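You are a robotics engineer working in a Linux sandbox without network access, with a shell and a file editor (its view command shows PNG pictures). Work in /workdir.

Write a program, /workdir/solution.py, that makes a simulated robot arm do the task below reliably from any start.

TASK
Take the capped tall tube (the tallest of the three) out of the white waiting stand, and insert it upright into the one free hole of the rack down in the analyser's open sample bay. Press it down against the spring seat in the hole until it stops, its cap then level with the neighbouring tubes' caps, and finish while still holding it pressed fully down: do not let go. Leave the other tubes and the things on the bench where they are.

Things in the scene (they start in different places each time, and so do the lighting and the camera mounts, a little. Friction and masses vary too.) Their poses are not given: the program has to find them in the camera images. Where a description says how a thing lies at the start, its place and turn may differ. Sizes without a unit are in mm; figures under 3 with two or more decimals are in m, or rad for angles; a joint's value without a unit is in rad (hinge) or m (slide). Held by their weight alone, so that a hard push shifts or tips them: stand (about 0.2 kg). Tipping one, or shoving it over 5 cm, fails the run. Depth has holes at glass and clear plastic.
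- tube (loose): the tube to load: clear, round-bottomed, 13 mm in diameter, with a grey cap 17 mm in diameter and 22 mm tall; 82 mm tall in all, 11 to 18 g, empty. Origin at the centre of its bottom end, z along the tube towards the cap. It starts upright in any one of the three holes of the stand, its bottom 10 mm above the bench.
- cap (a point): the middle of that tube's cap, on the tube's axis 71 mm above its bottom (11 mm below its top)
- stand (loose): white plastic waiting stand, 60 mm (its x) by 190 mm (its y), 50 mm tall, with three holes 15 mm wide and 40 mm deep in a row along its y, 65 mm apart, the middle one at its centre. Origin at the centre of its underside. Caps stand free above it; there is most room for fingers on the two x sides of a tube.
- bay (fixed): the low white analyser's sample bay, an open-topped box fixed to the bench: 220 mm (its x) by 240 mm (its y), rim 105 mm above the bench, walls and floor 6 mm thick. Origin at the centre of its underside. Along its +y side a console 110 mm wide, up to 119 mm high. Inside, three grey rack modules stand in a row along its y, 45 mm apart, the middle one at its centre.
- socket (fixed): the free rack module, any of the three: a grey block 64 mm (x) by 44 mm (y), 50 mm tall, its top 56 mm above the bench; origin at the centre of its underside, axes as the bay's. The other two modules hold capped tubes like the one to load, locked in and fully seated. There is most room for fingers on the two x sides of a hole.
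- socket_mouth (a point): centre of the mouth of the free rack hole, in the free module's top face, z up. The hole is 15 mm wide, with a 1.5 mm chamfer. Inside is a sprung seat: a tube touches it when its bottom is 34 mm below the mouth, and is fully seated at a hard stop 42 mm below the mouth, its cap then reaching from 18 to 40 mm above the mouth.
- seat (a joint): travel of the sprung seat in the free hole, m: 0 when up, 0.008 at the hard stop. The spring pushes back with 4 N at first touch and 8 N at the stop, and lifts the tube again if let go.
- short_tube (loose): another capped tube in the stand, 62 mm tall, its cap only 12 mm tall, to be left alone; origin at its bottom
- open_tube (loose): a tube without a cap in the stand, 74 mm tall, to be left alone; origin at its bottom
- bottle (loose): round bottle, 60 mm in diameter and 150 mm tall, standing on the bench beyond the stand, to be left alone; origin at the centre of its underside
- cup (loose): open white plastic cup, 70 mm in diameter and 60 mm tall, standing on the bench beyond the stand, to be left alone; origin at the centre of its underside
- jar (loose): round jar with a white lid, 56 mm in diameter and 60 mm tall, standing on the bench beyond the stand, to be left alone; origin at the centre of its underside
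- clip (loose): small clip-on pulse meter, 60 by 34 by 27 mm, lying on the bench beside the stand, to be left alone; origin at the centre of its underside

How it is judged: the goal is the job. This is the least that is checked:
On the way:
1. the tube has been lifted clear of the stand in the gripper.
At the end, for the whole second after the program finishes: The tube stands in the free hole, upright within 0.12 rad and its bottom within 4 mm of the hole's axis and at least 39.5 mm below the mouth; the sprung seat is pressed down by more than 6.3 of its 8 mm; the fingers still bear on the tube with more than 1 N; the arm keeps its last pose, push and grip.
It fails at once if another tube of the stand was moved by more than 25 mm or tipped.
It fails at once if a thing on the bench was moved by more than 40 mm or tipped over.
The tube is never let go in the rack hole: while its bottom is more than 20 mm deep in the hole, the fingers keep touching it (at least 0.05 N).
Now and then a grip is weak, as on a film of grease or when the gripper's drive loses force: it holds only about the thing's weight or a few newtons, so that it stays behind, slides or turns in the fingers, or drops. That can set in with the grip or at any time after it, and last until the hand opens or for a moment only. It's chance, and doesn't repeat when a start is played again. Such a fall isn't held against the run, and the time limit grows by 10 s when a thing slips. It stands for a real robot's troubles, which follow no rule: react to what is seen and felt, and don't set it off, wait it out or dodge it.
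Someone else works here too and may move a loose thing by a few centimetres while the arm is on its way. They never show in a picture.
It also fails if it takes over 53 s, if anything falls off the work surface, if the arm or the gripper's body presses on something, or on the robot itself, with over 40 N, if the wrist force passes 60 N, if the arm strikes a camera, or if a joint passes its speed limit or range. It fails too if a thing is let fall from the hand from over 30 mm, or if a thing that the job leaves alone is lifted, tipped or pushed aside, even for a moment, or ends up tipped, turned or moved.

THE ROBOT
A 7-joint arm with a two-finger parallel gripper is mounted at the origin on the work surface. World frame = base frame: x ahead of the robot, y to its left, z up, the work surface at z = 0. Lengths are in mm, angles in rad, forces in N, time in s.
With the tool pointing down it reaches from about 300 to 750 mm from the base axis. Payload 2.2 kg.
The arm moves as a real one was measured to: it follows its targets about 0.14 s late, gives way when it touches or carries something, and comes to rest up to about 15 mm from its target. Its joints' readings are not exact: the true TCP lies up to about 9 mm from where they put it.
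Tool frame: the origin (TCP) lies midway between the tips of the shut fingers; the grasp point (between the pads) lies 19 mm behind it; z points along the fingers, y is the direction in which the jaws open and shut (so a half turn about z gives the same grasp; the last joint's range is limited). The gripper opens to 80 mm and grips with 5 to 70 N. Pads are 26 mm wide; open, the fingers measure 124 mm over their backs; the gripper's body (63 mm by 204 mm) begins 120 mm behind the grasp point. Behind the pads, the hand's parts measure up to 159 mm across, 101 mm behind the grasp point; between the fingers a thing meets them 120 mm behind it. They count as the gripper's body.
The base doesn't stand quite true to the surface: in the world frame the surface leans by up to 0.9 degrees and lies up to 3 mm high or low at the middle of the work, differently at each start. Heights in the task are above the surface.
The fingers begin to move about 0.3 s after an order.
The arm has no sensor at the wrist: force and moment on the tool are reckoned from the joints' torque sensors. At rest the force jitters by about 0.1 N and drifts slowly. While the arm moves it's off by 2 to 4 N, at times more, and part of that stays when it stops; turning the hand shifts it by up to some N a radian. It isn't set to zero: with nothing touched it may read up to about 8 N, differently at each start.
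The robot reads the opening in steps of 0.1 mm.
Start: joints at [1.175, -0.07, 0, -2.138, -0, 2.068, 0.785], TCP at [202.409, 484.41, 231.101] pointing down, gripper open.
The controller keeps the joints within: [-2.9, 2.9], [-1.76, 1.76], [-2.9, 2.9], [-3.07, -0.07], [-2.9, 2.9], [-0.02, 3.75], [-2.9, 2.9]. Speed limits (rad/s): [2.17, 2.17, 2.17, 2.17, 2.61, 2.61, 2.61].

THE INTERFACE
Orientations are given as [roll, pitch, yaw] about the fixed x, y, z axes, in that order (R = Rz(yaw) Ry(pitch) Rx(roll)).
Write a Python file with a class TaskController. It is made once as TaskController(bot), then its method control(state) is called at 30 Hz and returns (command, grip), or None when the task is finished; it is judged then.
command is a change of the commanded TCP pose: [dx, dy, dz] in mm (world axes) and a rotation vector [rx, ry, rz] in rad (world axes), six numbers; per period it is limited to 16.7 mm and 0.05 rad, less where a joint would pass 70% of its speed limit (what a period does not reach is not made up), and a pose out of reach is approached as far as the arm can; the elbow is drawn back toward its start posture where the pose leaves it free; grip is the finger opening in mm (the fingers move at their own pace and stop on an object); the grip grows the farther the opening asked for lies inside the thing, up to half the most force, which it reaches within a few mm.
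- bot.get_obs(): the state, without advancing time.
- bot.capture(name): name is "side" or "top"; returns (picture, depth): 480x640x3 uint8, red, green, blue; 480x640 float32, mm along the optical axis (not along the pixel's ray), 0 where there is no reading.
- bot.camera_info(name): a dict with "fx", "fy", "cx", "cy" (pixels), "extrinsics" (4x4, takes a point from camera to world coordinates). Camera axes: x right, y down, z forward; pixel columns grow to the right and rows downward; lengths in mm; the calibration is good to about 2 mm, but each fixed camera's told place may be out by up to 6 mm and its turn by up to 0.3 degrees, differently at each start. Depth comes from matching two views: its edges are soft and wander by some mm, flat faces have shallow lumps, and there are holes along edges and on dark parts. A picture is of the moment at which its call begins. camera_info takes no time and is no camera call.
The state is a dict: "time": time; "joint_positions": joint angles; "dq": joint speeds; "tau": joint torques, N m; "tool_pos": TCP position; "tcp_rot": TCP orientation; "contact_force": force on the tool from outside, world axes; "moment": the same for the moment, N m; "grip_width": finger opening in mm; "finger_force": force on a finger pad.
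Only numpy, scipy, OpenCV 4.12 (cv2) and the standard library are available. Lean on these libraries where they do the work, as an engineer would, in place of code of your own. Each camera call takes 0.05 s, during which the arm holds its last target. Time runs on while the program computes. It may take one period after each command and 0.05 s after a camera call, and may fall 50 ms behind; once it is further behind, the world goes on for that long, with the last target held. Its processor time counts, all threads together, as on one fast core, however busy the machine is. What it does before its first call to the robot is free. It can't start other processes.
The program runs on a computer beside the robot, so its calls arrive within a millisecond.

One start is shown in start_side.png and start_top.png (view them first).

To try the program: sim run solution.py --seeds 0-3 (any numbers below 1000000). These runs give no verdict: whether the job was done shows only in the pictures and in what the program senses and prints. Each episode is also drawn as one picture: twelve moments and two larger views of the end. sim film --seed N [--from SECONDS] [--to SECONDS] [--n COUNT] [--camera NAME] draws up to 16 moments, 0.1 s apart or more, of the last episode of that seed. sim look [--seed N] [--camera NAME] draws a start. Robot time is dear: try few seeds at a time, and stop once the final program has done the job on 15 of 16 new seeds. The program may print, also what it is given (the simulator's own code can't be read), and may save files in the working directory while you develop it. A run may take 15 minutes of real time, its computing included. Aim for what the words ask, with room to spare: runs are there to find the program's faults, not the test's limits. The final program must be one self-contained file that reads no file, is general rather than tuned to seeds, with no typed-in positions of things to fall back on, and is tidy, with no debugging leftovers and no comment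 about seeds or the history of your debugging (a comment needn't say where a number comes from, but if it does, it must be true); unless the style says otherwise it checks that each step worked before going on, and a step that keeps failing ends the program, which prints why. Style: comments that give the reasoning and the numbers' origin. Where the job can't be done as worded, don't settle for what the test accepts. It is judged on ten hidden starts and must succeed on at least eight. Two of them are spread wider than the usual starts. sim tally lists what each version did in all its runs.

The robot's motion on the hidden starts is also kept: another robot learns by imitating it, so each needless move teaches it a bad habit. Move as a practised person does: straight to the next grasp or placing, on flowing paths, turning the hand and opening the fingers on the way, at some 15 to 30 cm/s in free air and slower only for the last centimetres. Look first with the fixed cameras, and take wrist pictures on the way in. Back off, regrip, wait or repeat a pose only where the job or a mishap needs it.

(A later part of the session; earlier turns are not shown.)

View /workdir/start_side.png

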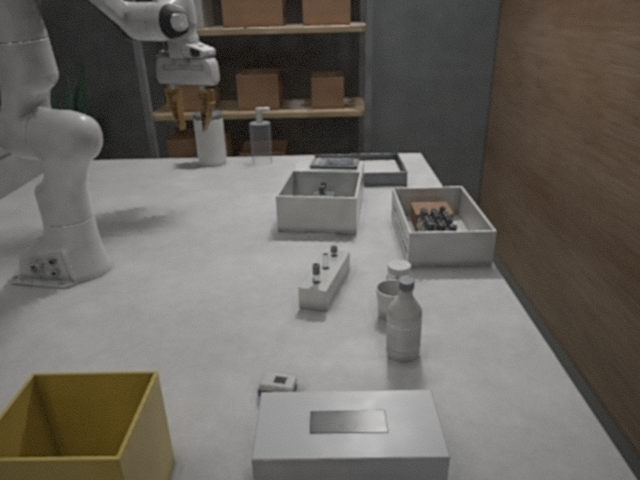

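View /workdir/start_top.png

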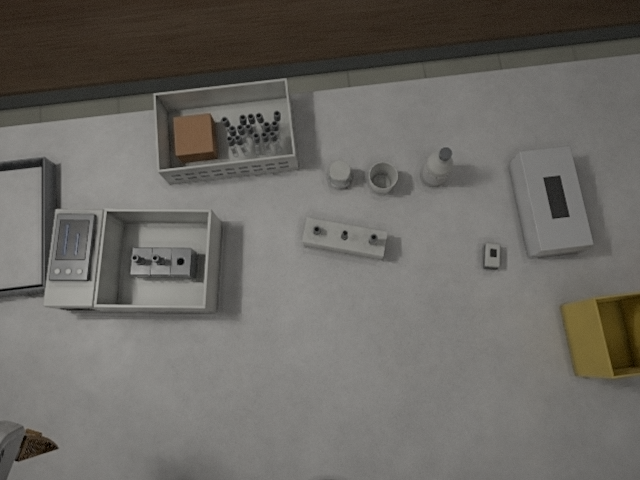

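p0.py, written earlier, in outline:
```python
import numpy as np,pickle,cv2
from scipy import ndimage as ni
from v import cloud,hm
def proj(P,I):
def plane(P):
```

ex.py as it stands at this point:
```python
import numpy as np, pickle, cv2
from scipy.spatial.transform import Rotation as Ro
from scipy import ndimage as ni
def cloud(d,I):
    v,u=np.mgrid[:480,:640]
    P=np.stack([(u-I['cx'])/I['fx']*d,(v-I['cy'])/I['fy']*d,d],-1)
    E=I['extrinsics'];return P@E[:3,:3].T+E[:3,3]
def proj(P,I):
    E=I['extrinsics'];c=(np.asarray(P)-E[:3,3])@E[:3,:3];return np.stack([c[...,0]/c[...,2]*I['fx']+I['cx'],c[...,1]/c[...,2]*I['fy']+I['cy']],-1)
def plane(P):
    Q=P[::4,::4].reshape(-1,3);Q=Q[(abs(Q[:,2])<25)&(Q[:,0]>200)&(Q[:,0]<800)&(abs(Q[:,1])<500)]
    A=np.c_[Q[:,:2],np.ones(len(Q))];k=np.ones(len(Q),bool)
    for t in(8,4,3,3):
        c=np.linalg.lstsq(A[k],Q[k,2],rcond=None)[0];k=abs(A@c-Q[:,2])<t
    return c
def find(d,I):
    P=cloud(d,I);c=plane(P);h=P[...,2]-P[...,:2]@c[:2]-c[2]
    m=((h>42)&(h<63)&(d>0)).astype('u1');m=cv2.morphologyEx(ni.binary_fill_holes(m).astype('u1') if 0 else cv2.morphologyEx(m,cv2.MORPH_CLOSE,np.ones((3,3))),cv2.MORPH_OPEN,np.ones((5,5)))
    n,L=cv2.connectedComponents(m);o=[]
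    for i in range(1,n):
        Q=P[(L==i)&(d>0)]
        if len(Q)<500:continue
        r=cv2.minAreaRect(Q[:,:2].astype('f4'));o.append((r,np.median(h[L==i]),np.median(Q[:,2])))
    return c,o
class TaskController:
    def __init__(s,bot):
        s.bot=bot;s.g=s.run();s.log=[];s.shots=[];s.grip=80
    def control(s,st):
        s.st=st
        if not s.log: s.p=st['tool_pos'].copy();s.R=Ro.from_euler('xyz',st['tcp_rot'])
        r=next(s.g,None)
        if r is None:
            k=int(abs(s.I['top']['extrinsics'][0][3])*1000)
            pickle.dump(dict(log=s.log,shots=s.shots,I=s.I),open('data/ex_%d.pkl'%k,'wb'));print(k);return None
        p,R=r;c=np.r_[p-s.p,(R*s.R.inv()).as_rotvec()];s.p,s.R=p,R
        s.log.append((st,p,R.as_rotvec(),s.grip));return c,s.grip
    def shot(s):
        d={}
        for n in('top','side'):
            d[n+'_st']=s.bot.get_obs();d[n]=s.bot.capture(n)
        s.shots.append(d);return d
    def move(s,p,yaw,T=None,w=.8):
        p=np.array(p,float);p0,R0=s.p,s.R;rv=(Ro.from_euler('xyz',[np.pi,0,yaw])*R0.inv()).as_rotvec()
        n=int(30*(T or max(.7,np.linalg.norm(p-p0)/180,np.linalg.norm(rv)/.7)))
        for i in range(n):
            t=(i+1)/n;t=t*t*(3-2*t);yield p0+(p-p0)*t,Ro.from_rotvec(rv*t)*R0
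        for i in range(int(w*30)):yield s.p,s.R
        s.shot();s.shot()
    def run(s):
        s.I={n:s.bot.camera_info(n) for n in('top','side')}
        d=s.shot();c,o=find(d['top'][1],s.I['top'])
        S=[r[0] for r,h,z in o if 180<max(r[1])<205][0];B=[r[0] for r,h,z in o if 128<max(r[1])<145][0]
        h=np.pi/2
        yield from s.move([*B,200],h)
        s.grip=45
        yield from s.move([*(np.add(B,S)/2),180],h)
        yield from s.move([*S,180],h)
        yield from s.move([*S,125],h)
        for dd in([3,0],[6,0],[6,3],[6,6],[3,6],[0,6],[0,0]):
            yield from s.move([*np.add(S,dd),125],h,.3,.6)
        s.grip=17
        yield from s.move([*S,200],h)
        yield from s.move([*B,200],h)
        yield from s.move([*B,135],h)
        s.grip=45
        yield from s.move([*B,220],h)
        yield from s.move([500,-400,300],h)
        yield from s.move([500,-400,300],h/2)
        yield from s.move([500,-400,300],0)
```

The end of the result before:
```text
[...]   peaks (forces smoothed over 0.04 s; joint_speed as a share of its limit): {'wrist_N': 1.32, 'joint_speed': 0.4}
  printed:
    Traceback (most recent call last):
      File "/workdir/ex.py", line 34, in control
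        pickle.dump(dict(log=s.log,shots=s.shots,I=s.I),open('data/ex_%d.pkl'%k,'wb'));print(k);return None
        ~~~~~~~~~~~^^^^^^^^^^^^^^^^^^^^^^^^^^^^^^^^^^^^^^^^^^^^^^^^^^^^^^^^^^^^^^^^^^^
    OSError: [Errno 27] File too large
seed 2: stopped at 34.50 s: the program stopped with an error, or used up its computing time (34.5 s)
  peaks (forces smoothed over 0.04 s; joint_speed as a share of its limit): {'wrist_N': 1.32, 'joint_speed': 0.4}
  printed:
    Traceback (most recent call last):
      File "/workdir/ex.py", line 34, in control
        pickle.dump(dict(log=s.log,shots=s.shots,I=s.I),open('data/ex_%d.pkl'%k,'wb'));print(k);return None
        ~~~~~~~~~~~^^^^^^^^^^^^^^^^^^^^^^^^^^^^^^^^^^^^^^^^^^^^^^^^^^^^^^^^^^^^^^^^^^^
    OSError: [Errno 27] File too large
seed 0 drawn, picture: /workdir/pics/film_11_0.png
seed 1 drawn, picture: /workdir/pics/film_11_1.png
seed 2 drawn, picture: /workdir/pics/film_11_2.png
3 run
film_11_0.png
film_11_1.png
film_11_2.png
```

```bash
cd /workdir; ls -la data | tail -12; rm data/ex_*; df -h . | tail -1
python3 - <<'E'
s=open('ex.py').read()
s=s.replace("s.shots.append(d);return d","f='data/sh_%d_%d.pkl'%(int(abs(s.I['top']['extrinsics'][0][3])*1000),len(s.shots));pickle.dump(d,open(f,'wb'));s.shots.append(f);return d")
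open('ex.py','w').write(s)
E
time sim run ex.py --seeds 0-2
```

```text
drwxr-xr-x 4 agent agent     4096 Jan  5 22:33 ..
-rw-r--r-- 1 agent agent 67108864 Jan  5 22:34 ex_312966.pkl
-rw-r--r-- 1 agent agent 67108864 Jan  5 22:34 ex_319243.pkl
-rw-r--r-- 1 agent agent 67108864 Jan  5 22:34 ex_333032.pkl
-rw-r--r-- 1 agent agent 17205261 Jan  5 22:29 start0.pkl
-rw-r--r-- 1 agent agent 17205261 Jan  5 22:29 start1.pkl
-rw-r--r-- 1 agent agent 17205261 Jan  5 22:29 start2.pkl
-rw-r--r-- 1 agent agent 17205261 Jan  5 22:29 start3.pkl
-rw-r--r-- 1 agent agent 17205261 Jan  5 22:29 start4.pkl
-rw-r--r-- 1 agent agent 17205261 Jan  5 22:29 start5.pkl
-rw-r--r-- 1 agent agent 17205261 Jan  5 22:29 start6.pkl
-rw-r--r-- 1 agent agent 17205261 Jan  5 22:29 start7.pkl
/dev/vda        252G  2.1G   80G   3% /
seed 0: ran (34.63 s)
  peaks (forces smoothed over 0.04 s; joint_speed as a share of its limit): {'wrist_N': 1.27, 'joint_speed': 0.4}
  printed:
    319243
seed 1: ran (36.17 s)
  peaks (forces smoothed over 0.04 s; joint_speed as a share of its limit): {'wrist_N': 1.32, 'joint_speed': 0.4}
  printed:
    333032
seed 2: ran (35.8 s)
  peaks (forces smoothed over 0.04 s; joint_speed as a share of its limit): {'wrist_N': 1.32, 'joint_speed': 0.4}
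  printed:
    312966
seed 0 drawn, picture: /workdir/pics/film_14_0.png
seed 1 drawn, picture: /workdir/pics/film_14_1.png
seed 2 drawn, picture: /workdir/pics/film_14_2.png
3 run

real	0m35.647s
user	0m0.024s
sys	0m0.004s
```

```bash
cd /workdir; python3 -c "import matplotlib; print(matplotlib.__version__)"; cat > v2.py <<'E'
from p0 import *
np.set_printoptions(precision=2,suppress=True,linewidth=200)
X=[pickle.load(open(f'data/ex_{k}.pkl','rb')) for k in(319243,333032,312966)]
for n in('top','side'):
  rows=[]
  for x in X[::2]:
    r1=[];r2=[]
    for j in(1,3,7,25,27,33):
        d=pickle.load(open(x['shots'][j],'rb'));p=d[n+'_st']['tool_pos']
        u,v=proj(p+[0,0,40],x['I'][n]).astype(int)
        f=lambda a:cv2.resize(cv2.getRectSubPix(a,(81,111),(float(u),float(v))),None,fx=4,fy=4,interpolation=cv2.INTER_NEAREST)
        r1.append(f(cv2.convertScaleAbs(d[n][0][...,::-1],alpha=1.4)))
        if n=='top':r2.append(f(hm(d[n][1],x['I'][n],p[2]-50,p[2]+300)))
        else:
            P=cloud(d[n][1],x['I'][n]);h=cv2.applyColorMap(np.clip((P[...,1]-p[1]+60)/120*255,0,255).astype('u1'),cv2.COLORMAP_TURBO);h[d[n][1]==0]=0;r2.append(f(h))
    rows+=[np.hstack(r1),np.hstack(r2)]
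  cv2.imwrite(n+'.png',np.vstack(rows))
from scipy.spatial.transform import Rotation as Ro
for st,p,r,g in X[0]['log'][::5]:
    print('%.2f'%st['time'],p,st['tool_pos']-p,1000*(Ro.from_euler('xyz',st['tcp_rot'])*Ro.from_rotvec(r).inv()).as_rotvec(),st['contact_force'],g,round(st['grip_width'],1))
E
python3 v2.py
```

View /workdir/top.png

View /workdir/side.png

```text
0.00 [203.03 484.2  230.91] [-0.15  0.2   0.02] [-0.    0.   -0.23] [ 1.59  1.   -1.54] 80 80.5
0.27 [208.03 477.41 230.31] [-4.77  6.83  0.62] [ 0.01  0.06 -8.81] [ 1.21  0.4  -1.53] 80 80.5
0.43 [219.34 462.07 228.93] [-11.99  18.83   0.37] [ -2.95   2.03 -25.52] [-0.11  1.18 -2.48] 80 80.3
0.60 [235.87 439.62 226.93] [-17.06  29.87  -2.55] [-12.34   8.03 -35.72] [ 0.66  1.47 -2.7 ] 80 80.0
0.77 [256.57 411.52 224.41] [-19.39  37.37  -3.69] [-16.5   14.54 -44.94] [-0.76  3.27 -1.11] 80 80.0
0.93 [280.37 379.21 221.53] [-20.64  41.36  -2.48] [-16.01  17.46 -52.09] [-0.38  1.59 -2.83] 80 80.0
1.10 [306.2  344.15 218.39] [-21.57  42.83  -1.12] [-15.06  17.52 -56.54] [-0.11  2.31 -2.75] 80 80.0
1.27 [332.98 307.79 215.14] [-22.1   42.68  -0.57] [-13.9   17.48 -58.87] [-0.84  1.88 -1.22] 80 80.0
1.43 [359.66 271.57 211.9 ] [-22.02  41.21  -0.54] [-12.23  17.64 -59.29] [-1.33  1.99 -1.7 ] 80 80.0
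1.60 [385.17 236.94 208.8 ] [-21.27  38.58  -0.68] [ -9.87  17.78 -57.89] [-0.58  3.19 -3.54] 80 80.0
1.77 [408.43 205.36 205.98] [-20.08  34.86  -0.55] [ -6.29  17.45 -54.55] [-1.15  1.99 -3.68] 80 80.0
1.93 [428.39 178.28 203.56] [-19.58  29.79   1.01] [  1.19  15.45 -49.16] [-1.66  2.28 -1.56] 80 80.0
2.10 [443.96 157.14 201.67] [-19.57  23.43   2.35] [ 10.29  12.03 -41.56] [-2.94  1.34 -2.96] 80 80.0
2.27 [454.09 143.39 200.44] [-18.04  15.34   1.37] [ 13.55   8.   -31.46] [-4.22  1.35 -1.68] 80 80.0
2.43 [457.7  138.48 200.  ] [-12.67   5.66  -0.22] [  9.61   5.4  -19.67] [-2.93  1.74 -1.12] 80 80.0
2.60 [457.7  138.48 200.  ] [-7.61 -0.98 -1.34] [  4.19   4.5  -12.75] [-1.51  1.42 -2.53] 80 80.0
2.77 [457.7  138.48 200.  ] [-6.74 -1.18 -1.57] [-1.27  3.19 -9.38] [-2.24  1.57 -2.8 ] 80 80.0
2.93 [457.7  138.48 200.  ] [-6.71 -0.97 -1.37] [-5.57  1.41 -7.14] [-1.82  1.56 -2.46] 80 80.0
3.10 [457.7  138.48 200.  ] [-6.35 -1.89 -1.1 ] [-9.05 -0.24 -6.08] [-0.73  1.95 -3.02] 80 80.0
3.27 [457.59 137.92 199.94] [-6.11 -1.84 -0.95] [-10.24  -0.58  -5.9 ] [-1.05  1.18 -2.57] 45 80.0
3.63 [454.2  120.59 198.04] [-2.34 13.97  0.81] [-11.91  -0.61  -5.21] [-2.4   1.17 -3.37] 45 80.0
3.80 [447.38  85.78 194.23] [ 6.86 35.67  3.4 ] [-12.91   2.27  -5.14] [-2.94  2.11 -1.2 ] 45 78.9
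3.97 [438.94  42.68 189.52] [14.36 47.05  0.62] [-12.74  17.12  -9.38] [-2.38  3.   -3.34] 45 64.2
4.13 [430.68   0.5  184.9 ] [17.07 44.19 -1.72] [-10.11  25.52 -13.94] [-1.74  1.46 -2.51] 45 48.1
4.30 [424.41 -31.56 181.39] [14.07 31.75 -1.75] [ -5.36  25.96 -16.74] [-1.36  1.16 -4.71] 45 45.0
4.47 [421.91 -44.29 180.  ] [ 7.83 12.86 -2.44] [  1.32  23.13 -18.05] [-1.81  0.26 -0.58] 45 45.0
4.63 [421.91 -44.29 180.  ] [ 3.52  0.34 -3.63] [  5.57  20.69 -18.17] [-4.17  1.22 -2.07] 45 45.0
4.80 [421.91 -44.29 180.  ] [ 3.07  0.4  -3.85] [  1.5   19.61 -13.79] [-3.54  1.8  -2.8 ] 45 45.0
4.97 [421.91 -44.29 180.  ] [ 3.09  1.37 -3.36] [-4.75 18.56 -9.35] [-3.46  1.76 -3.36] 45 45.0
5.13 [421.91 -44.29 180.  ] [ 2.88  0.13 -2.98] [-10.28  17.75  -7.85] [-3.14  1.09 -2.57] 45 45.0
5.30 [421.8  -44.84 180.  ] [ 2.7  -0.89 -2.72] [-14.96  17.14  -6.46] [-2.78  1.21 -2.24] 45 45.0
5.67 [418.41 -62.18 180.  ] [ 5.55 14.49 -2.57] [-17.21  16.98  -4.78] [-1.36  1.81 -2.14] 45 45.0
5.83 [411.59 -96.99 180.  ] [10.01 34.93 -3.03] [-16.32  18.61  -2.93] [-1.83  4.21 -2.97] 45 45.0
6.00 [ 403.15 -140.09  180.  ] [12.18 45.36 -3.88] [-8.26 19.83 -5.27] [-1.52  3.74 -3.94] 45 45.0
6.17 [ 394.89 -182.27  180.  ] [ 9.83 45.53 -5.16] [ 4.97 15.06 -9.78] [-0.67  1.6  -1.74] 45 45.0
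6.33 [ 388.62 -214.33  180.  ] [ 4.13 38.11 -4.26] [ 14.86   5.05 -12.28] [-1.44  1.55 -2.84] 45 45.0
6.50 [ 386.12 -227.06  180.  ] [-1.82 20.92 -0.62] [ 16.18  -5.81 -12.55] [-3.91 -0.05 -1.66] 45 45.0
6.67 [ 386.12 -227.06  180.  ] [-5.3   6.8   0.47] [ 12.01  -6.78 -12.18] [-2.63  2.62 -1.82] 45 45.0
6.83 [ 386.12 -227.06  180.  ] [-5.15  5.64 -0.45] [ 6.58 -1.72 -8.7 ] [-3.31  2.58 -3.5 ] 45 45.0
7.00 [ 386.12 -227.06  180.  ] [-4.78  6.05 -1.  ] [ 0.18  2.6  -4.83] [-3.83  2.69 -2.44] 45 45.0
7.17 [ 386.12 -227.06  180.  ] [-5.29  5.04 -0.91] [-4.46  4.96 -4.01] [-3.31  2.86 -1.38] 45 45.0
7.33 [ 386.12 -227.06  179.64] [-5.6   4.47 -0.28] [-5.48  5.27 -3.98] [-2.54  2.19 -2.74] 45 45.0
7.70 [ 386.12 -227.06  169.1 ] [-5.26  4.07  9.82] [-6.47  5.02 -4.01] [-1.42  2.82 -2.67] 45 45.0
7.87 [ 386.12 -227.06  150.54] [-2.39  2.54 22.8 ] [-7.79  1.62 -4.01] [-1.61  1.86 -0.4 ] 45 45.0
8.03 [ 386.12 -227.06  132.87] [-0.62  1.46 23.63] [-8.71  1.58 -3.79] [-1.47  1.93 -1.33] 45 45.0
8.20 [ 386.12 -227.06  125.  ] [-1.05  1.44 11.54] [-8.28  6.94 -3.48] [-2.88  1.05 -1.26] 45 45.0
8.37 [ 386.12 -227.06  125.  ] [-1.68  1.29  0.59] [-7.64 13.76 -3.45] [-2.19  0.14 -2.01] 45 45.0
8.53 [ 386.12 -227.06  125.  ] [-1.57  1.13 -0.46] [-7.59 14.25 -3.7 ] [-2.8   1.78 -1.45] 45 45.0
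8.70 [ 386.12 -227.06  125.  ] [-1.55  0.96 -0.24] [-7.64 13.75 -3.91] [-3.31  1.59 -1.43] 45 45.0
8.87 [ 386.12 -227.06  125.  ] [-1.49  0.93 -0.04] [-7.73 13.41 -3.92] [-2.98  1.77 -1.52] 45 45.0
9.03 [ 386.23 -227.06  125.  ] [-1.52  0.93  0.13] [-7.82 13.11 -3.92] [-3.46  1.04 -1.51] 45 45.0
9.40 [ 388.35 -227.06  125.  ] [-3.52  1.    0.31] [-7.88 12.78 -4.03] [-3.43  1.14 -1.73] 45 45.0
9.57 [ 389.12 -227.06  125.  ] [-3.52  1.83  0.49] [-7.63 11.6  -3.96] [-3.32  0.6  -2.3 ] 45 45.0
9.73 [ 389.12 -227.06  125.  ] [-3.08  2.35  0.64] [-7.76 11.12 -3.72] [-3.26 -0.53 -2.14] 45 45.0
9.90 [ 389.12 -227.06  125.  ] [-3.08  2.27  0.74] [-7.85 10.95 -3.78] [-3.33 -0.68 -1.46] 45 45.0
10.07 [ 389.12 -227.06  125.  ] [-3.11  2.14  0.84] [-7.96 10.82 -3.84] [-3.55 -0.86 -1.36] 45 45.0
10.43 [ 390.38 -227.06  125.  ] [-4.36  2.08  0.95] [-8.21 10.76 -3.9 ] [-3.1  -0.76 -1.39] 45 45.0
10.60 [ 392.12 -227.06  125.  ] [-5.55  2.61  1.06] [-8.09  9.85 -3.88] [-3.09  0.08 -1.13] 45 45.0
10.77 [ 392.12 -227.06  125.  ] [-4.85  3.3   1.11] [-8.28  9.03 -3.4 ] [-3.07  0.57 -0.86] 45 45.0
10.93 [ 392.12 -227.06  125.  ] [-4.77  3.39  1.04] [-8.42  9.11 -3.65] [-3.18  0.78 -0.79] 45 45.0
11.10 [ 392.12 -227.06  125.  ] [-4.85  3.27  1.02] [-8.48  9.19 -3.8 ] [-3.1   0.53 -1.26] 45 45.0
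11.47 [ 392.12 -226.68  125.  ] [-4.9   2.79  1.04] [-8.72  9.3  -3.86] [-3.57  0.63 -1.76] 45 45.0
11.63 [ 392.12 -224.43  125.  ] [-4.68  0.92  1.06] [-8.61  9.22 -3.53] [-3.76  0.8  -1.31] 45 45.0
11.80 [ 392.12 -224.06  125.  ] [-3.89  1.9   1.11] [-8.47  9.01 -1.44] [-1.78  1.15 -2.3 ] 45 45.0
11.97 [ 392.12 -224.06  125.  ] [-3.51  2.52  1.15] [-8.59  8.97 -0.59] [-1.19  1.1  -2.82] 45 45.0
12.13 [ 392.12 -224.06  125.  ] [-3.59  2.38  1.17] [-8.78  9.05 -1.35] [-1.33  0.99 -2.78] 45 45.0
12.30 [ 392.12 -224.06  125.  ] [-3.64  2.27  1.2 ] [-8.94  9.09 -2.04] [-1.76  1.41 -2.92] 45 45.0
12.67 [ 392.12 -222.31  125.  ] [-3.58  0.6   1.22] [-9.09  9.11 -2.42] [-1.69  1.36 -2.96] 45 45.0
12.83 [ 392.12 -221.06  125.  ] [-2.97  0.42  1.25] [-8.83  8.9  -0.86] [-0.9   1.53 -2.23] 45 45.0
13.00 [ 392.12 -221.06  125.  ] [-2.33  1.54  1.27] [-8.74  8.79  1.04] [-1.5   0.52 -1.75] 45 45.0
13.17 [ 392.12 -221.06  125.  ] [-2.3   1.59  1.29] [-8.87  8.83  0.85] [-1.71  0.43 -1.7 ] 45 45.0
13.33 [ 392.12 -221.06  125.  ] [-2.39  1.41  1.3 ] [-9.    8.87  0.15] [-2.42 -0.22 -1.93] 45 45.0
13.70 [ 391.35 -221.06  125.  ] [-1.61  1.41  1.32] [-9.15  8.93 -0.29] [-2.66  0.   -1.82] 45 45.0
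13.87 [ 389.23 -221.06  125.  ] [0.35 1.11 1.33] [-9.28  8.97 -0.99] [-3.07  0.91 -1.26] 45 45.0
14.03 [ 389.12 -221.06  125.  ] [0.03 0.36 1.33] [-9.43  9.09 -2.83] [-3.47  2.06 -1.74] 45 45.0
14.20 [ 389.12 -221.06  125.  ] [-0.13  0.06  1.35] [-9.73  9.2  -3.45] [-3.59  1.93 -1.59] 45 45.0
14.37 [ 389.12 -221.06  125.  ] [-0.09  0.14  1.35] [-9.82  9.25 -3.48] [-3.63  1.9  -1.62] 45 45.0
14.53 [ 389.02 -221.06  125.  ] [0.05 0.19 1.36] [-9.87  9.27 -3.6 ] [-3.57  1.52 -1.44] 45 45.0
14.90 [ 386.9  -221.06  125.  ] [2.07 0.08 1.35] [-9.97  9.36 -3.81] [-3.22  1.38 -1.74] 45 45.0
15.07 [ 386.12 -221.06  125.  ] [ 1.74 -0.27  0.73] [-9.28 10.72 -3.81] [-3.53  1.05 -1.49] 45 45.0
15.23 [ 386.12 -221.06  125.  ] [ 0.78 -0.51  0.18] [-8.62 11.91 -3.99] [-3.64  0.67 -0.92] 45 45.0
15.40 [ 386.12 -221.06  125.  ] [ 0.75 -0.44  0.14] [-8.56 12.   -3.97] [-3.73  0.48 -1.36] 45 45.0
15.57 [ 386.12 -221.06  125.  ] [ 0.82 -0.33  0.14] [-8.57 11.99 -3.89] [-3.77  0.19 -1.48] 45 45.0
15.93 [ 386.12 -223.56  125.  ] [0.77 2.09 0.16] [-8.61 11.99 -3.86] [-3.51  1.1  -1.8 ] 45 45.0
16.10 [ 386.12 -227.06  125.  ] [-0.04  4.19  0.15] [-8.56 12.04 -3.32] [-3.08  1.94 -2.05] 45 45.0
16.27 [ 386.12 -227.06  125.  ] [-1.48  1.71  0.15] [-8.48 12.09 -3.69] [-2.97  1.63 -0.93] 45 45.0
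16.43 [ 386.12 -227.06  125.  ] [-1.88  1.02  0.15] [-8.45 12.1  -3.97] [-4.05  1.57 -1.42] 45 45.0
16.60 [ 386.12 -227.06  125.  ] [-1.85  1.08  0.15] [-8.37 12.04 -3.97] [-3.67  1.88 -1.53] 45 45.0
16.97 [ 386.12 -227.06  126.91] [-1.77  1.21 -1.76] [-8.33 12.02 -3.87] [-3.87  1.72 -2.19] 17 45.0
17.13 [ 386.12 -227.06  144.44] [ -1.63   1.08 -19.14] [-8.58 11.74 -3.91] [-4.19  1.78 -2.1 ] 17 45.0
17.30 [ 386.12 -227.06  170.48] [ -0.29   0.12 -37.32] [-7.42 14.66 -4.23] [-2.57  2.02 -3.95] 17 41.6
17.47 [ 386.12 -227.06  192.87] [  1.44  -1.18 -35.72] [-6.76 16.46 -5.05] [-2.97 -0.75 -3.71] 17 26.0
17.63 [ 386.12 -227.06  200.  ] [  2.32  -1.76 -16.41] [-9.77 10.64 -5.47] [-3.1   1.46 -3.11] 17 17.4
17.80 [ 386.12 -227.06  200.  ] [ 2.1  -1.46 -4.69] [-12.93   4.16  -5.3 ] [-3.62  2.88 -1.49] 17 17.0
17.97 [ 386.12 -227.06  200.  ] [ 1.75 -1.21 -4.29] [-12.83   4.87  -5.03] [-2.48  2.52 -2.27] 17 17.0
18.13 [ 386.12 -227.06  200.  ] [ 1.66 -1.23 -4.3 ] [-12.91   5.17  -4.95] [-1.97  2.76 -2.09] 17 17.0
18.30 [ 386.12 -227.06  200.  ] [ 1.63 -1.26 -4.3 ] [-12.97   5.22  -4.93] [-2.01  2.48 -2.31] 17 17.0
18.67 [ 386.34 -225.94  200.  ] [ 1.41 -2.39 -4.3 ] [-13.     5.24  -4.94] [-2.16  2.42 -2.25] 17 17.0
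18.83 [ 388.66 -214.13  200.  ] [ -0.36 -12.78  -4.36] [-11.82   5.41  -3.45] [-2.66  1.48 -2.5 ] 17 17.0
19.00 [ 393.13 -191.28  200.  ] [ -1.21 -26.97  -4.64] [-7.1   6.75  8.2 ] [-3.66 -0.32 -2.21] 17 17.0
19.17 [ 399.32 -159.68  200.  ] [ -0.92 -39.9   -5.5 ] [-3.39  9.74 14.48] [-3.85  1.86 -2.14] 17 17.0
19.33 [ 406.77 -121.64  200.  ] [ -0.27 -46.28  -5.92] [-1.86 11.3  15.79] [-4.29 -0.47 -2.13] 17 17.0
19.50 [415.02 -79.46 200.  ] [  0.   -47.92  -5.32] [-2.01 10.38 17.14] [-2.38  1.26 -3.02] 17 17.0
19.67 [423.64 -35.45 200.  ] [ -0.46 -47.89  -4.55] [-3.08  8.14 17.93] [-2.78  0.78 -1.54] 17 17.0
19.83 [432.17   8.11 200.  ] [ -2.66 -46.43  -4.97] [-4.28  7.97 18.05] [-2.45  2.38 -2.65] 17 17.0
20.00 [440.16  48.91 200.  ] [ -8.49 -44.11  -5.73] [-8.59  8.64 17.68] [-3.43  2.7  -3.33] 17 17.0
20.17 [447.16  84.65 200.  ] [-12.31 -41.09  -2.27] [-16.02  -0.65  17.25] [-3.1   0.92 -1.6 ] 17 17.0
20.33 [452.72 113.02 200.  ] [-13.   -34.92   0.76] [-17.89  -8.5   16.5 ] [-2.31  1.22 -2.07] 17 17.0
20.50 [456.38 131.73 200.  ] [-11.6  -24.63   0.83] [-10.95  -8.07  14.74] [-2.97  1.36 -2.37] 17 17.0
20.67 [457.7  138.48 200.  ] [ -8.73 -11.12  -0.35] [-1.13 -3.76 12.75] [-2.55  2.13 -2.96] 17 17.0
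20.83 [457.7  138.48 200.  ] [-6.5  -1.52 -1.59] [ 5.28  0.27 12.12] [-2.86  0.55 -1.18] 17 17.0
21.00 [457.7  138.48 200.  ] [-5.75 -0.7  -1.9 ] [ 9.52  2.13 10.51] [-3.66  1.28 -2.  ] 17 17.0
21.17 [457.7  138.48 200.  ] [-5.41 -1.52 -1.45] [10.8   1.69  9.51] [-3.63  1.22 -1.58] 17 17.0
21.33 [457.7  138.48 200.  ] [-5.42 -1.39 -1.12] [11.15  1.31  9.43] [-3.9   1.93 -1.1 ] 17 17.0
21.50 [457.7  138.48 199.57] [-5.55 -1.12 -0.67] [11.33  1.55  9.59] [-3.4   2.43 -1.53] 17 17.0
21.87 [457.7  138.48 187.11] [-5.75 -1.09 10.99] [11.41  3.27  9.63] [-3.37  1.73 -0.94] 17 17.0
22.03 [457.7  138.48 165.18] [-2.96 -0.24 26.08] [11.97  1.45  9.29] [-3.46  2.48 -0.09] 17 17.0
22.20 [457.7  138.48 144.3 ] [-0.88  0.29 26.62] [12.6   1.45  8.86] [-3.55  2.49 -2.73] 17 17.0
22.37 [457.7  138.48 135.  ] [-1.26  0.2  12.2 ] [12.29  6.98  8.82] [-2.99  3.39 -1.86] 17 17.0
22.53 [457.7  138.48 135.  ] [-1.87  0.37 -0.58] [12.35 13.8   9.04] [-2.44  1.23 -2.3 ] 17 17.0
22.70 [457.7  138.48 135.  ] [-1.66  0.61 -1.64] [12.82 14.09  9.12] [-2.41  0.28 -2.57] 17 17.0
22.87 [457.7  138.48 135.  ] [-1.61  0.87 -1.54] [12.93 13.65  9.27] [-2.33  1.27 -2.28] 17 17.0
23.03 [457.7  138.48 135.  ] [-1.58  0.9  -1.45] [12.9  13.47  9.3 ] [-2.37  0.68 -2.07] 17 17.0
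23.20 [457.7  138.48 135.56] [-1.55  0.84 -1.96] [12.85 13.37  9.27] [-2.67  0.84 -2.23] 45 17.0
23.57 [457.7  138.48 151.85] [ -1.5    0.96 -18.14] [13.2  13.23  9.24] [-2.67  0.53 -2.62] 45 17.0
23.73 [457.7  138.48 180.53] [  0.22   1.4  -39.83] [13.33 13.13  9.21] [-2.4   0.21 -4.57] 45 18.2
23.90 [457.7  138.48 207.84] [  2.15   1.46 -41.57] [10.79 14.57  9.36] [-3.03  2.37 -4.04] 45 32.7
24.07 [457.7  138.48 220.  ] [  3.28   1.34 -22.21] [9.71 7.76 9.65] [-1.62  0.55 -2.8 ] 45 44.3
24.23 [457.7  138.48 220.  ] [ 3.08  1.26 -5.14] [10.71 -0.5  10.04] [-1.31  0.83 -1.5 ] 45 44.9
24.40 [457.7  138.48 220.  ] [ 2.45  1.31 -3.93] [11.63 -0.14 10.25] [-1.74 -0.04 -1.93] 45 45.0
24.57 [457.7  138.48 220.  ] [ 2.26  1.34 -3.91] [12.66  0.64 10.13] [-2.33  0.96 -1.6 ] 45 45.0
24.73 [457.7  138.48 220.  ] [ 2.18  1.53 -3.85] [13.76  0.94 10.29] [-3.54  1.11 -1.39] 45 45.0
24.90 [457.72 138.29 220.03] [ 2.09  1.98 -3.83] [14.8   1.17 10.57] [-3.72  1.23 -1.67] 45 45.0
25.27 [458.23 131.77 221.  ] [ 1.57  8.23 -4.75] [15.69  1.62 10.1 ] [-3.23  0.88 -2.42] 45 45.0
25.43 [459.41 116.78 223.22] [ 1.45 17.56 -7.07] [13.34  2.73  2.33] [-2.85  2.96 -1.14] 45 45.0
25.60 [461.16  94.4  226.55] [  2.11  26.69 -10.45] [  9.91   5.17 -10.32] [-1.74  2.11 -2.13] 45 45.0
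25.77 [463.42  65.69 230.81] [  2.64  35.25 -12.78] [  9.38   7.48 -11.57] [-3.36  2.45 -0.73] 45 45.0
25.93 [466.09  31.73 235.86] [  2.83  40.77 -13.35] [  9.4    7.08 -11.34] [-2.56  1.71 -0.78] 45 45.0
26.10 [469.08  -6.41 241.53] [  1.88  43.52 -14.16] [  9.67   4.99 -11.77] [-2.14  2.01 -1.04] 45 45.0
26.27 [472.32 -47.66 247.65] [  0.13  45.68 -15.14] [ 10.05   2.78 -11.93] [-2.78  2.23 -4.01] 45 45.0
26.43 [475.72 -90.95 254.09] [ -1.69  47.76 -14.27] [ 10.95  -1.62 -11.81] [-2.65  0.69 -2.43] 45 45.0
26.60 [ 479.2  -135.2   260.66] [ -5.15  49.73 -10.77] [ 12.92 -10.27 -11.51] [-2.88  0.79 -3.69] 45 45.0
26.77 [ 482.67 -179.34  267.22] [-7.88 51.02 -7.76] [ 14.   -18.15 -11.12] [-3.01  2.11 -1.47] 45 45.0
26.93 [ 486.04 -222.3   273.6 ] [-9.02 49.74 -7.19] [  8.42 -19.89  -9.94] [-2.2   3.32 -2.51] 45 45.0
27.10 [ 489.24 -263.02  279.65] [-9.95 45.77 -7.48] [ -3.47 -15.55  -7.95] [-0.49  2.03 -2.39] 45 45.0
27.27 [ 492.18 -300.41  285.2 ] [-10.84  41.21  -7.37] [-13.15  -9.57  -6.78] [-2.07  0.79 -3.56] 45 45.0
27.43 [ 494.77 -333.4   290.11] [-10.73  37.3   -6.83] [-14.65  -6.64  -6.96] [-2.94  1.76 -0.81] 45 45.0
27.60 [ 496.93 -360.93  294.2 ] [-10.2   32.28  -6.2 ] [-15.04  -3.97  -7.46] [-2.83  3.08 -3.42] 45 45.0
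27.77 [ 498.58 -381.92  297.31] [-9.5  25.52 -5.6 ] [-15.49  -0.96  -8.35] [-3.76  0.46 -2.34] 45 45.0
27.93 [ 499.63 -395.3   299.3 ] [-8.8  16.8  -4.95] [-16.6    2.55  -9.41] [-4.47  1.22 -2.66] 45 45.0
28.10 [ 500. -400.  300.] [-7.14  7.29 -4.18] [-17.77   5.75  -9.73] [-1.99  1.61 -1.13] 45 45.0
28.27 [ 500. -400.  300.] [-4.97  1.68 -3.93] [-17.84   7.37  -9.87] [-3.51  1.22 -2.5 ] 45 45.0
28.43 [ 500. -400.  300.] [-3.04  2.16 -3.86] [-15.06   5.8   -7.47] [-2.18  1.37 -1.98] 45 45.0
28.60 [ 500. -400.  300.] [-1.95  3.05 -3.64] [-12.11   3.41  -5.52] [-1.67  1.38 -2.93] 45 45.0
28.77 [ 500. -400.  300.] [-1.41  3.36 -3.76] [-9.31  1.21 -4.8 ] [-1.37  2.59 -2.  ] 45 45.0
28.93 [ 500. -400.  300.] [-0.93  3.7  -3.94] [-6.59 -0.76 -1.99] [-2.43  1.82 -1.81] 45 45.0
29.30 [ 500. -400.  300.] [-0.53  3.87 -4.05] [-3.98 -2.79 63.73] [-2.48  1.   -2.33] 45 45.0
29.47 [ 500. -400.  300.] [-0.86  3.42 -4.13] [ -3.18  -3.33 141.5 ] [-1.13  1.5  -3.14] 45 45.0
29.63 [ 500. -400.  300.] [-0.83  3.4  -4.13] [ -2.98  -3.54 186.03] [-0.82  1.12 -3.45] 45 45.0
29.80 [ 500. -400.  300.] [-0.7   3.53 -4.1 ] [ -3.    -3.61 196.72] [ 0.52  2.57 -1.87] 45 45.0
29.97 [ 500. -400.  300.] [-0.69  3.53 -4.09] [ -2.97  -3.67 173.25] [ 1.07  1.44 -1.15] 45 45.0
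30.13 [ 500. -400.  300.] [-0.7   3.52 -4.09] [ -2.87  -3.74 115.51] [ 3.29  2.5  -0.76] 45 45.0
30.30 [ 500. -400.  300.] [-0.42  3.86 -4.12] [-2.34 -4.1  43.92] [ 4.35  0.   -1.84] 45 45.0
30.47 [ 500. -400.  300.] [ 0.01  4.31 -4.27] [-0.56 -5.31 23.02] [ 5.55 -0.27 -2.31] 45 45.0
30.63 [ 500. -400.  300.] [ 0.2   4.41 -4.38] [ 1.52 -6.85 18.42] [ 4.87 -0.1  -2.02] 45 45.0
30.80 [ 500. -400.  300.] [ 0.51  4.62 -4.46] [ 3.5  -8.42 17.13] [ 4.6   0.05 -1.1 ] 45 45.0
30.97 [ 500. -400.  300.] [ 0.95  5.02 -4.52] [ 5.38 -9.89 16.64] [ 3.59 -0.24 -1.05] 45 45.0
31.33 [ 500. -400.  300.] [ 1.33  5.3  -4.57] [  7.19 -11.59  46.4 ] [ 4.53 -0.75 -0.84] 45 45.0
31.50 [ 500. -400.  300.] [ 1.39  5.35 -4.6 ] [  6.83 -11.84 117.23] [ 3.41 -0.85 -1.71] 45 45.0
31.67 [ 500. -400.  300.] [ 1.43  5.39 -4.58] [  6.48 -12.03 171.44] [ 6.1  -0.39 -2.06] 45 45.0
31.83 [ 500. -400.  300.] [ 1.45  5.37 -4.55] [  6.29 -12.15 195.07] [ 7.71 -0.39 -1.84] 45 45.0
32.00 [ 500. -400.  300.] [ 1.46  5.36 -4.54] [  6.32 -12.14 185.31] [ 6.44 -1.42 -2.09] 45 45.0
32.17 [ 500. -400.  300.] [ 1.46  5.36 -4.54] [  6.58 -12.   141.46] [ 5.9  -4.88 -0.94] 45 45.0
32.33 [ 500. -400.  300.] [ 1.46  5.37 -4.54] [  7.04 -11.74  65.45] [ 6.61 -4.41 -1.87] 45 45.0
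32.50 [ 500. -400.  300.] [ 1.46  5.36 -4.53] [  7.25 -11.6   26.42] [ 6.7  -5.06 -3.5 ] 45 45.0
32.67 [ 500. -400.  300.] [ 1.45  5.37 -4.56] [  7.17 -11.38  18.33] [ 7.34 -7.07 -2.44] 45 45.0
32.83 [ 500. -400.  300.] [ 1.49  5.42 -4.66] [  7.07 -11.04  16.76] [ 6.51 -6.36 -1.51] 45 45.0
33.00 [ 500. -400.  300.] [ 1.47  5.34 -4.72] [  7.11 -10.94  16.38] [ 6.33 -6.32 -1.03] 45 45.0
Traceback (most recent call last):
  File "<string>", line 1, in <module>
    import matplotlib; print(matplotlib.__version__)
    ^^^^^^^^^^^^^^^^^
ModuleNotFoundError: No module named 'matplotlib'
```

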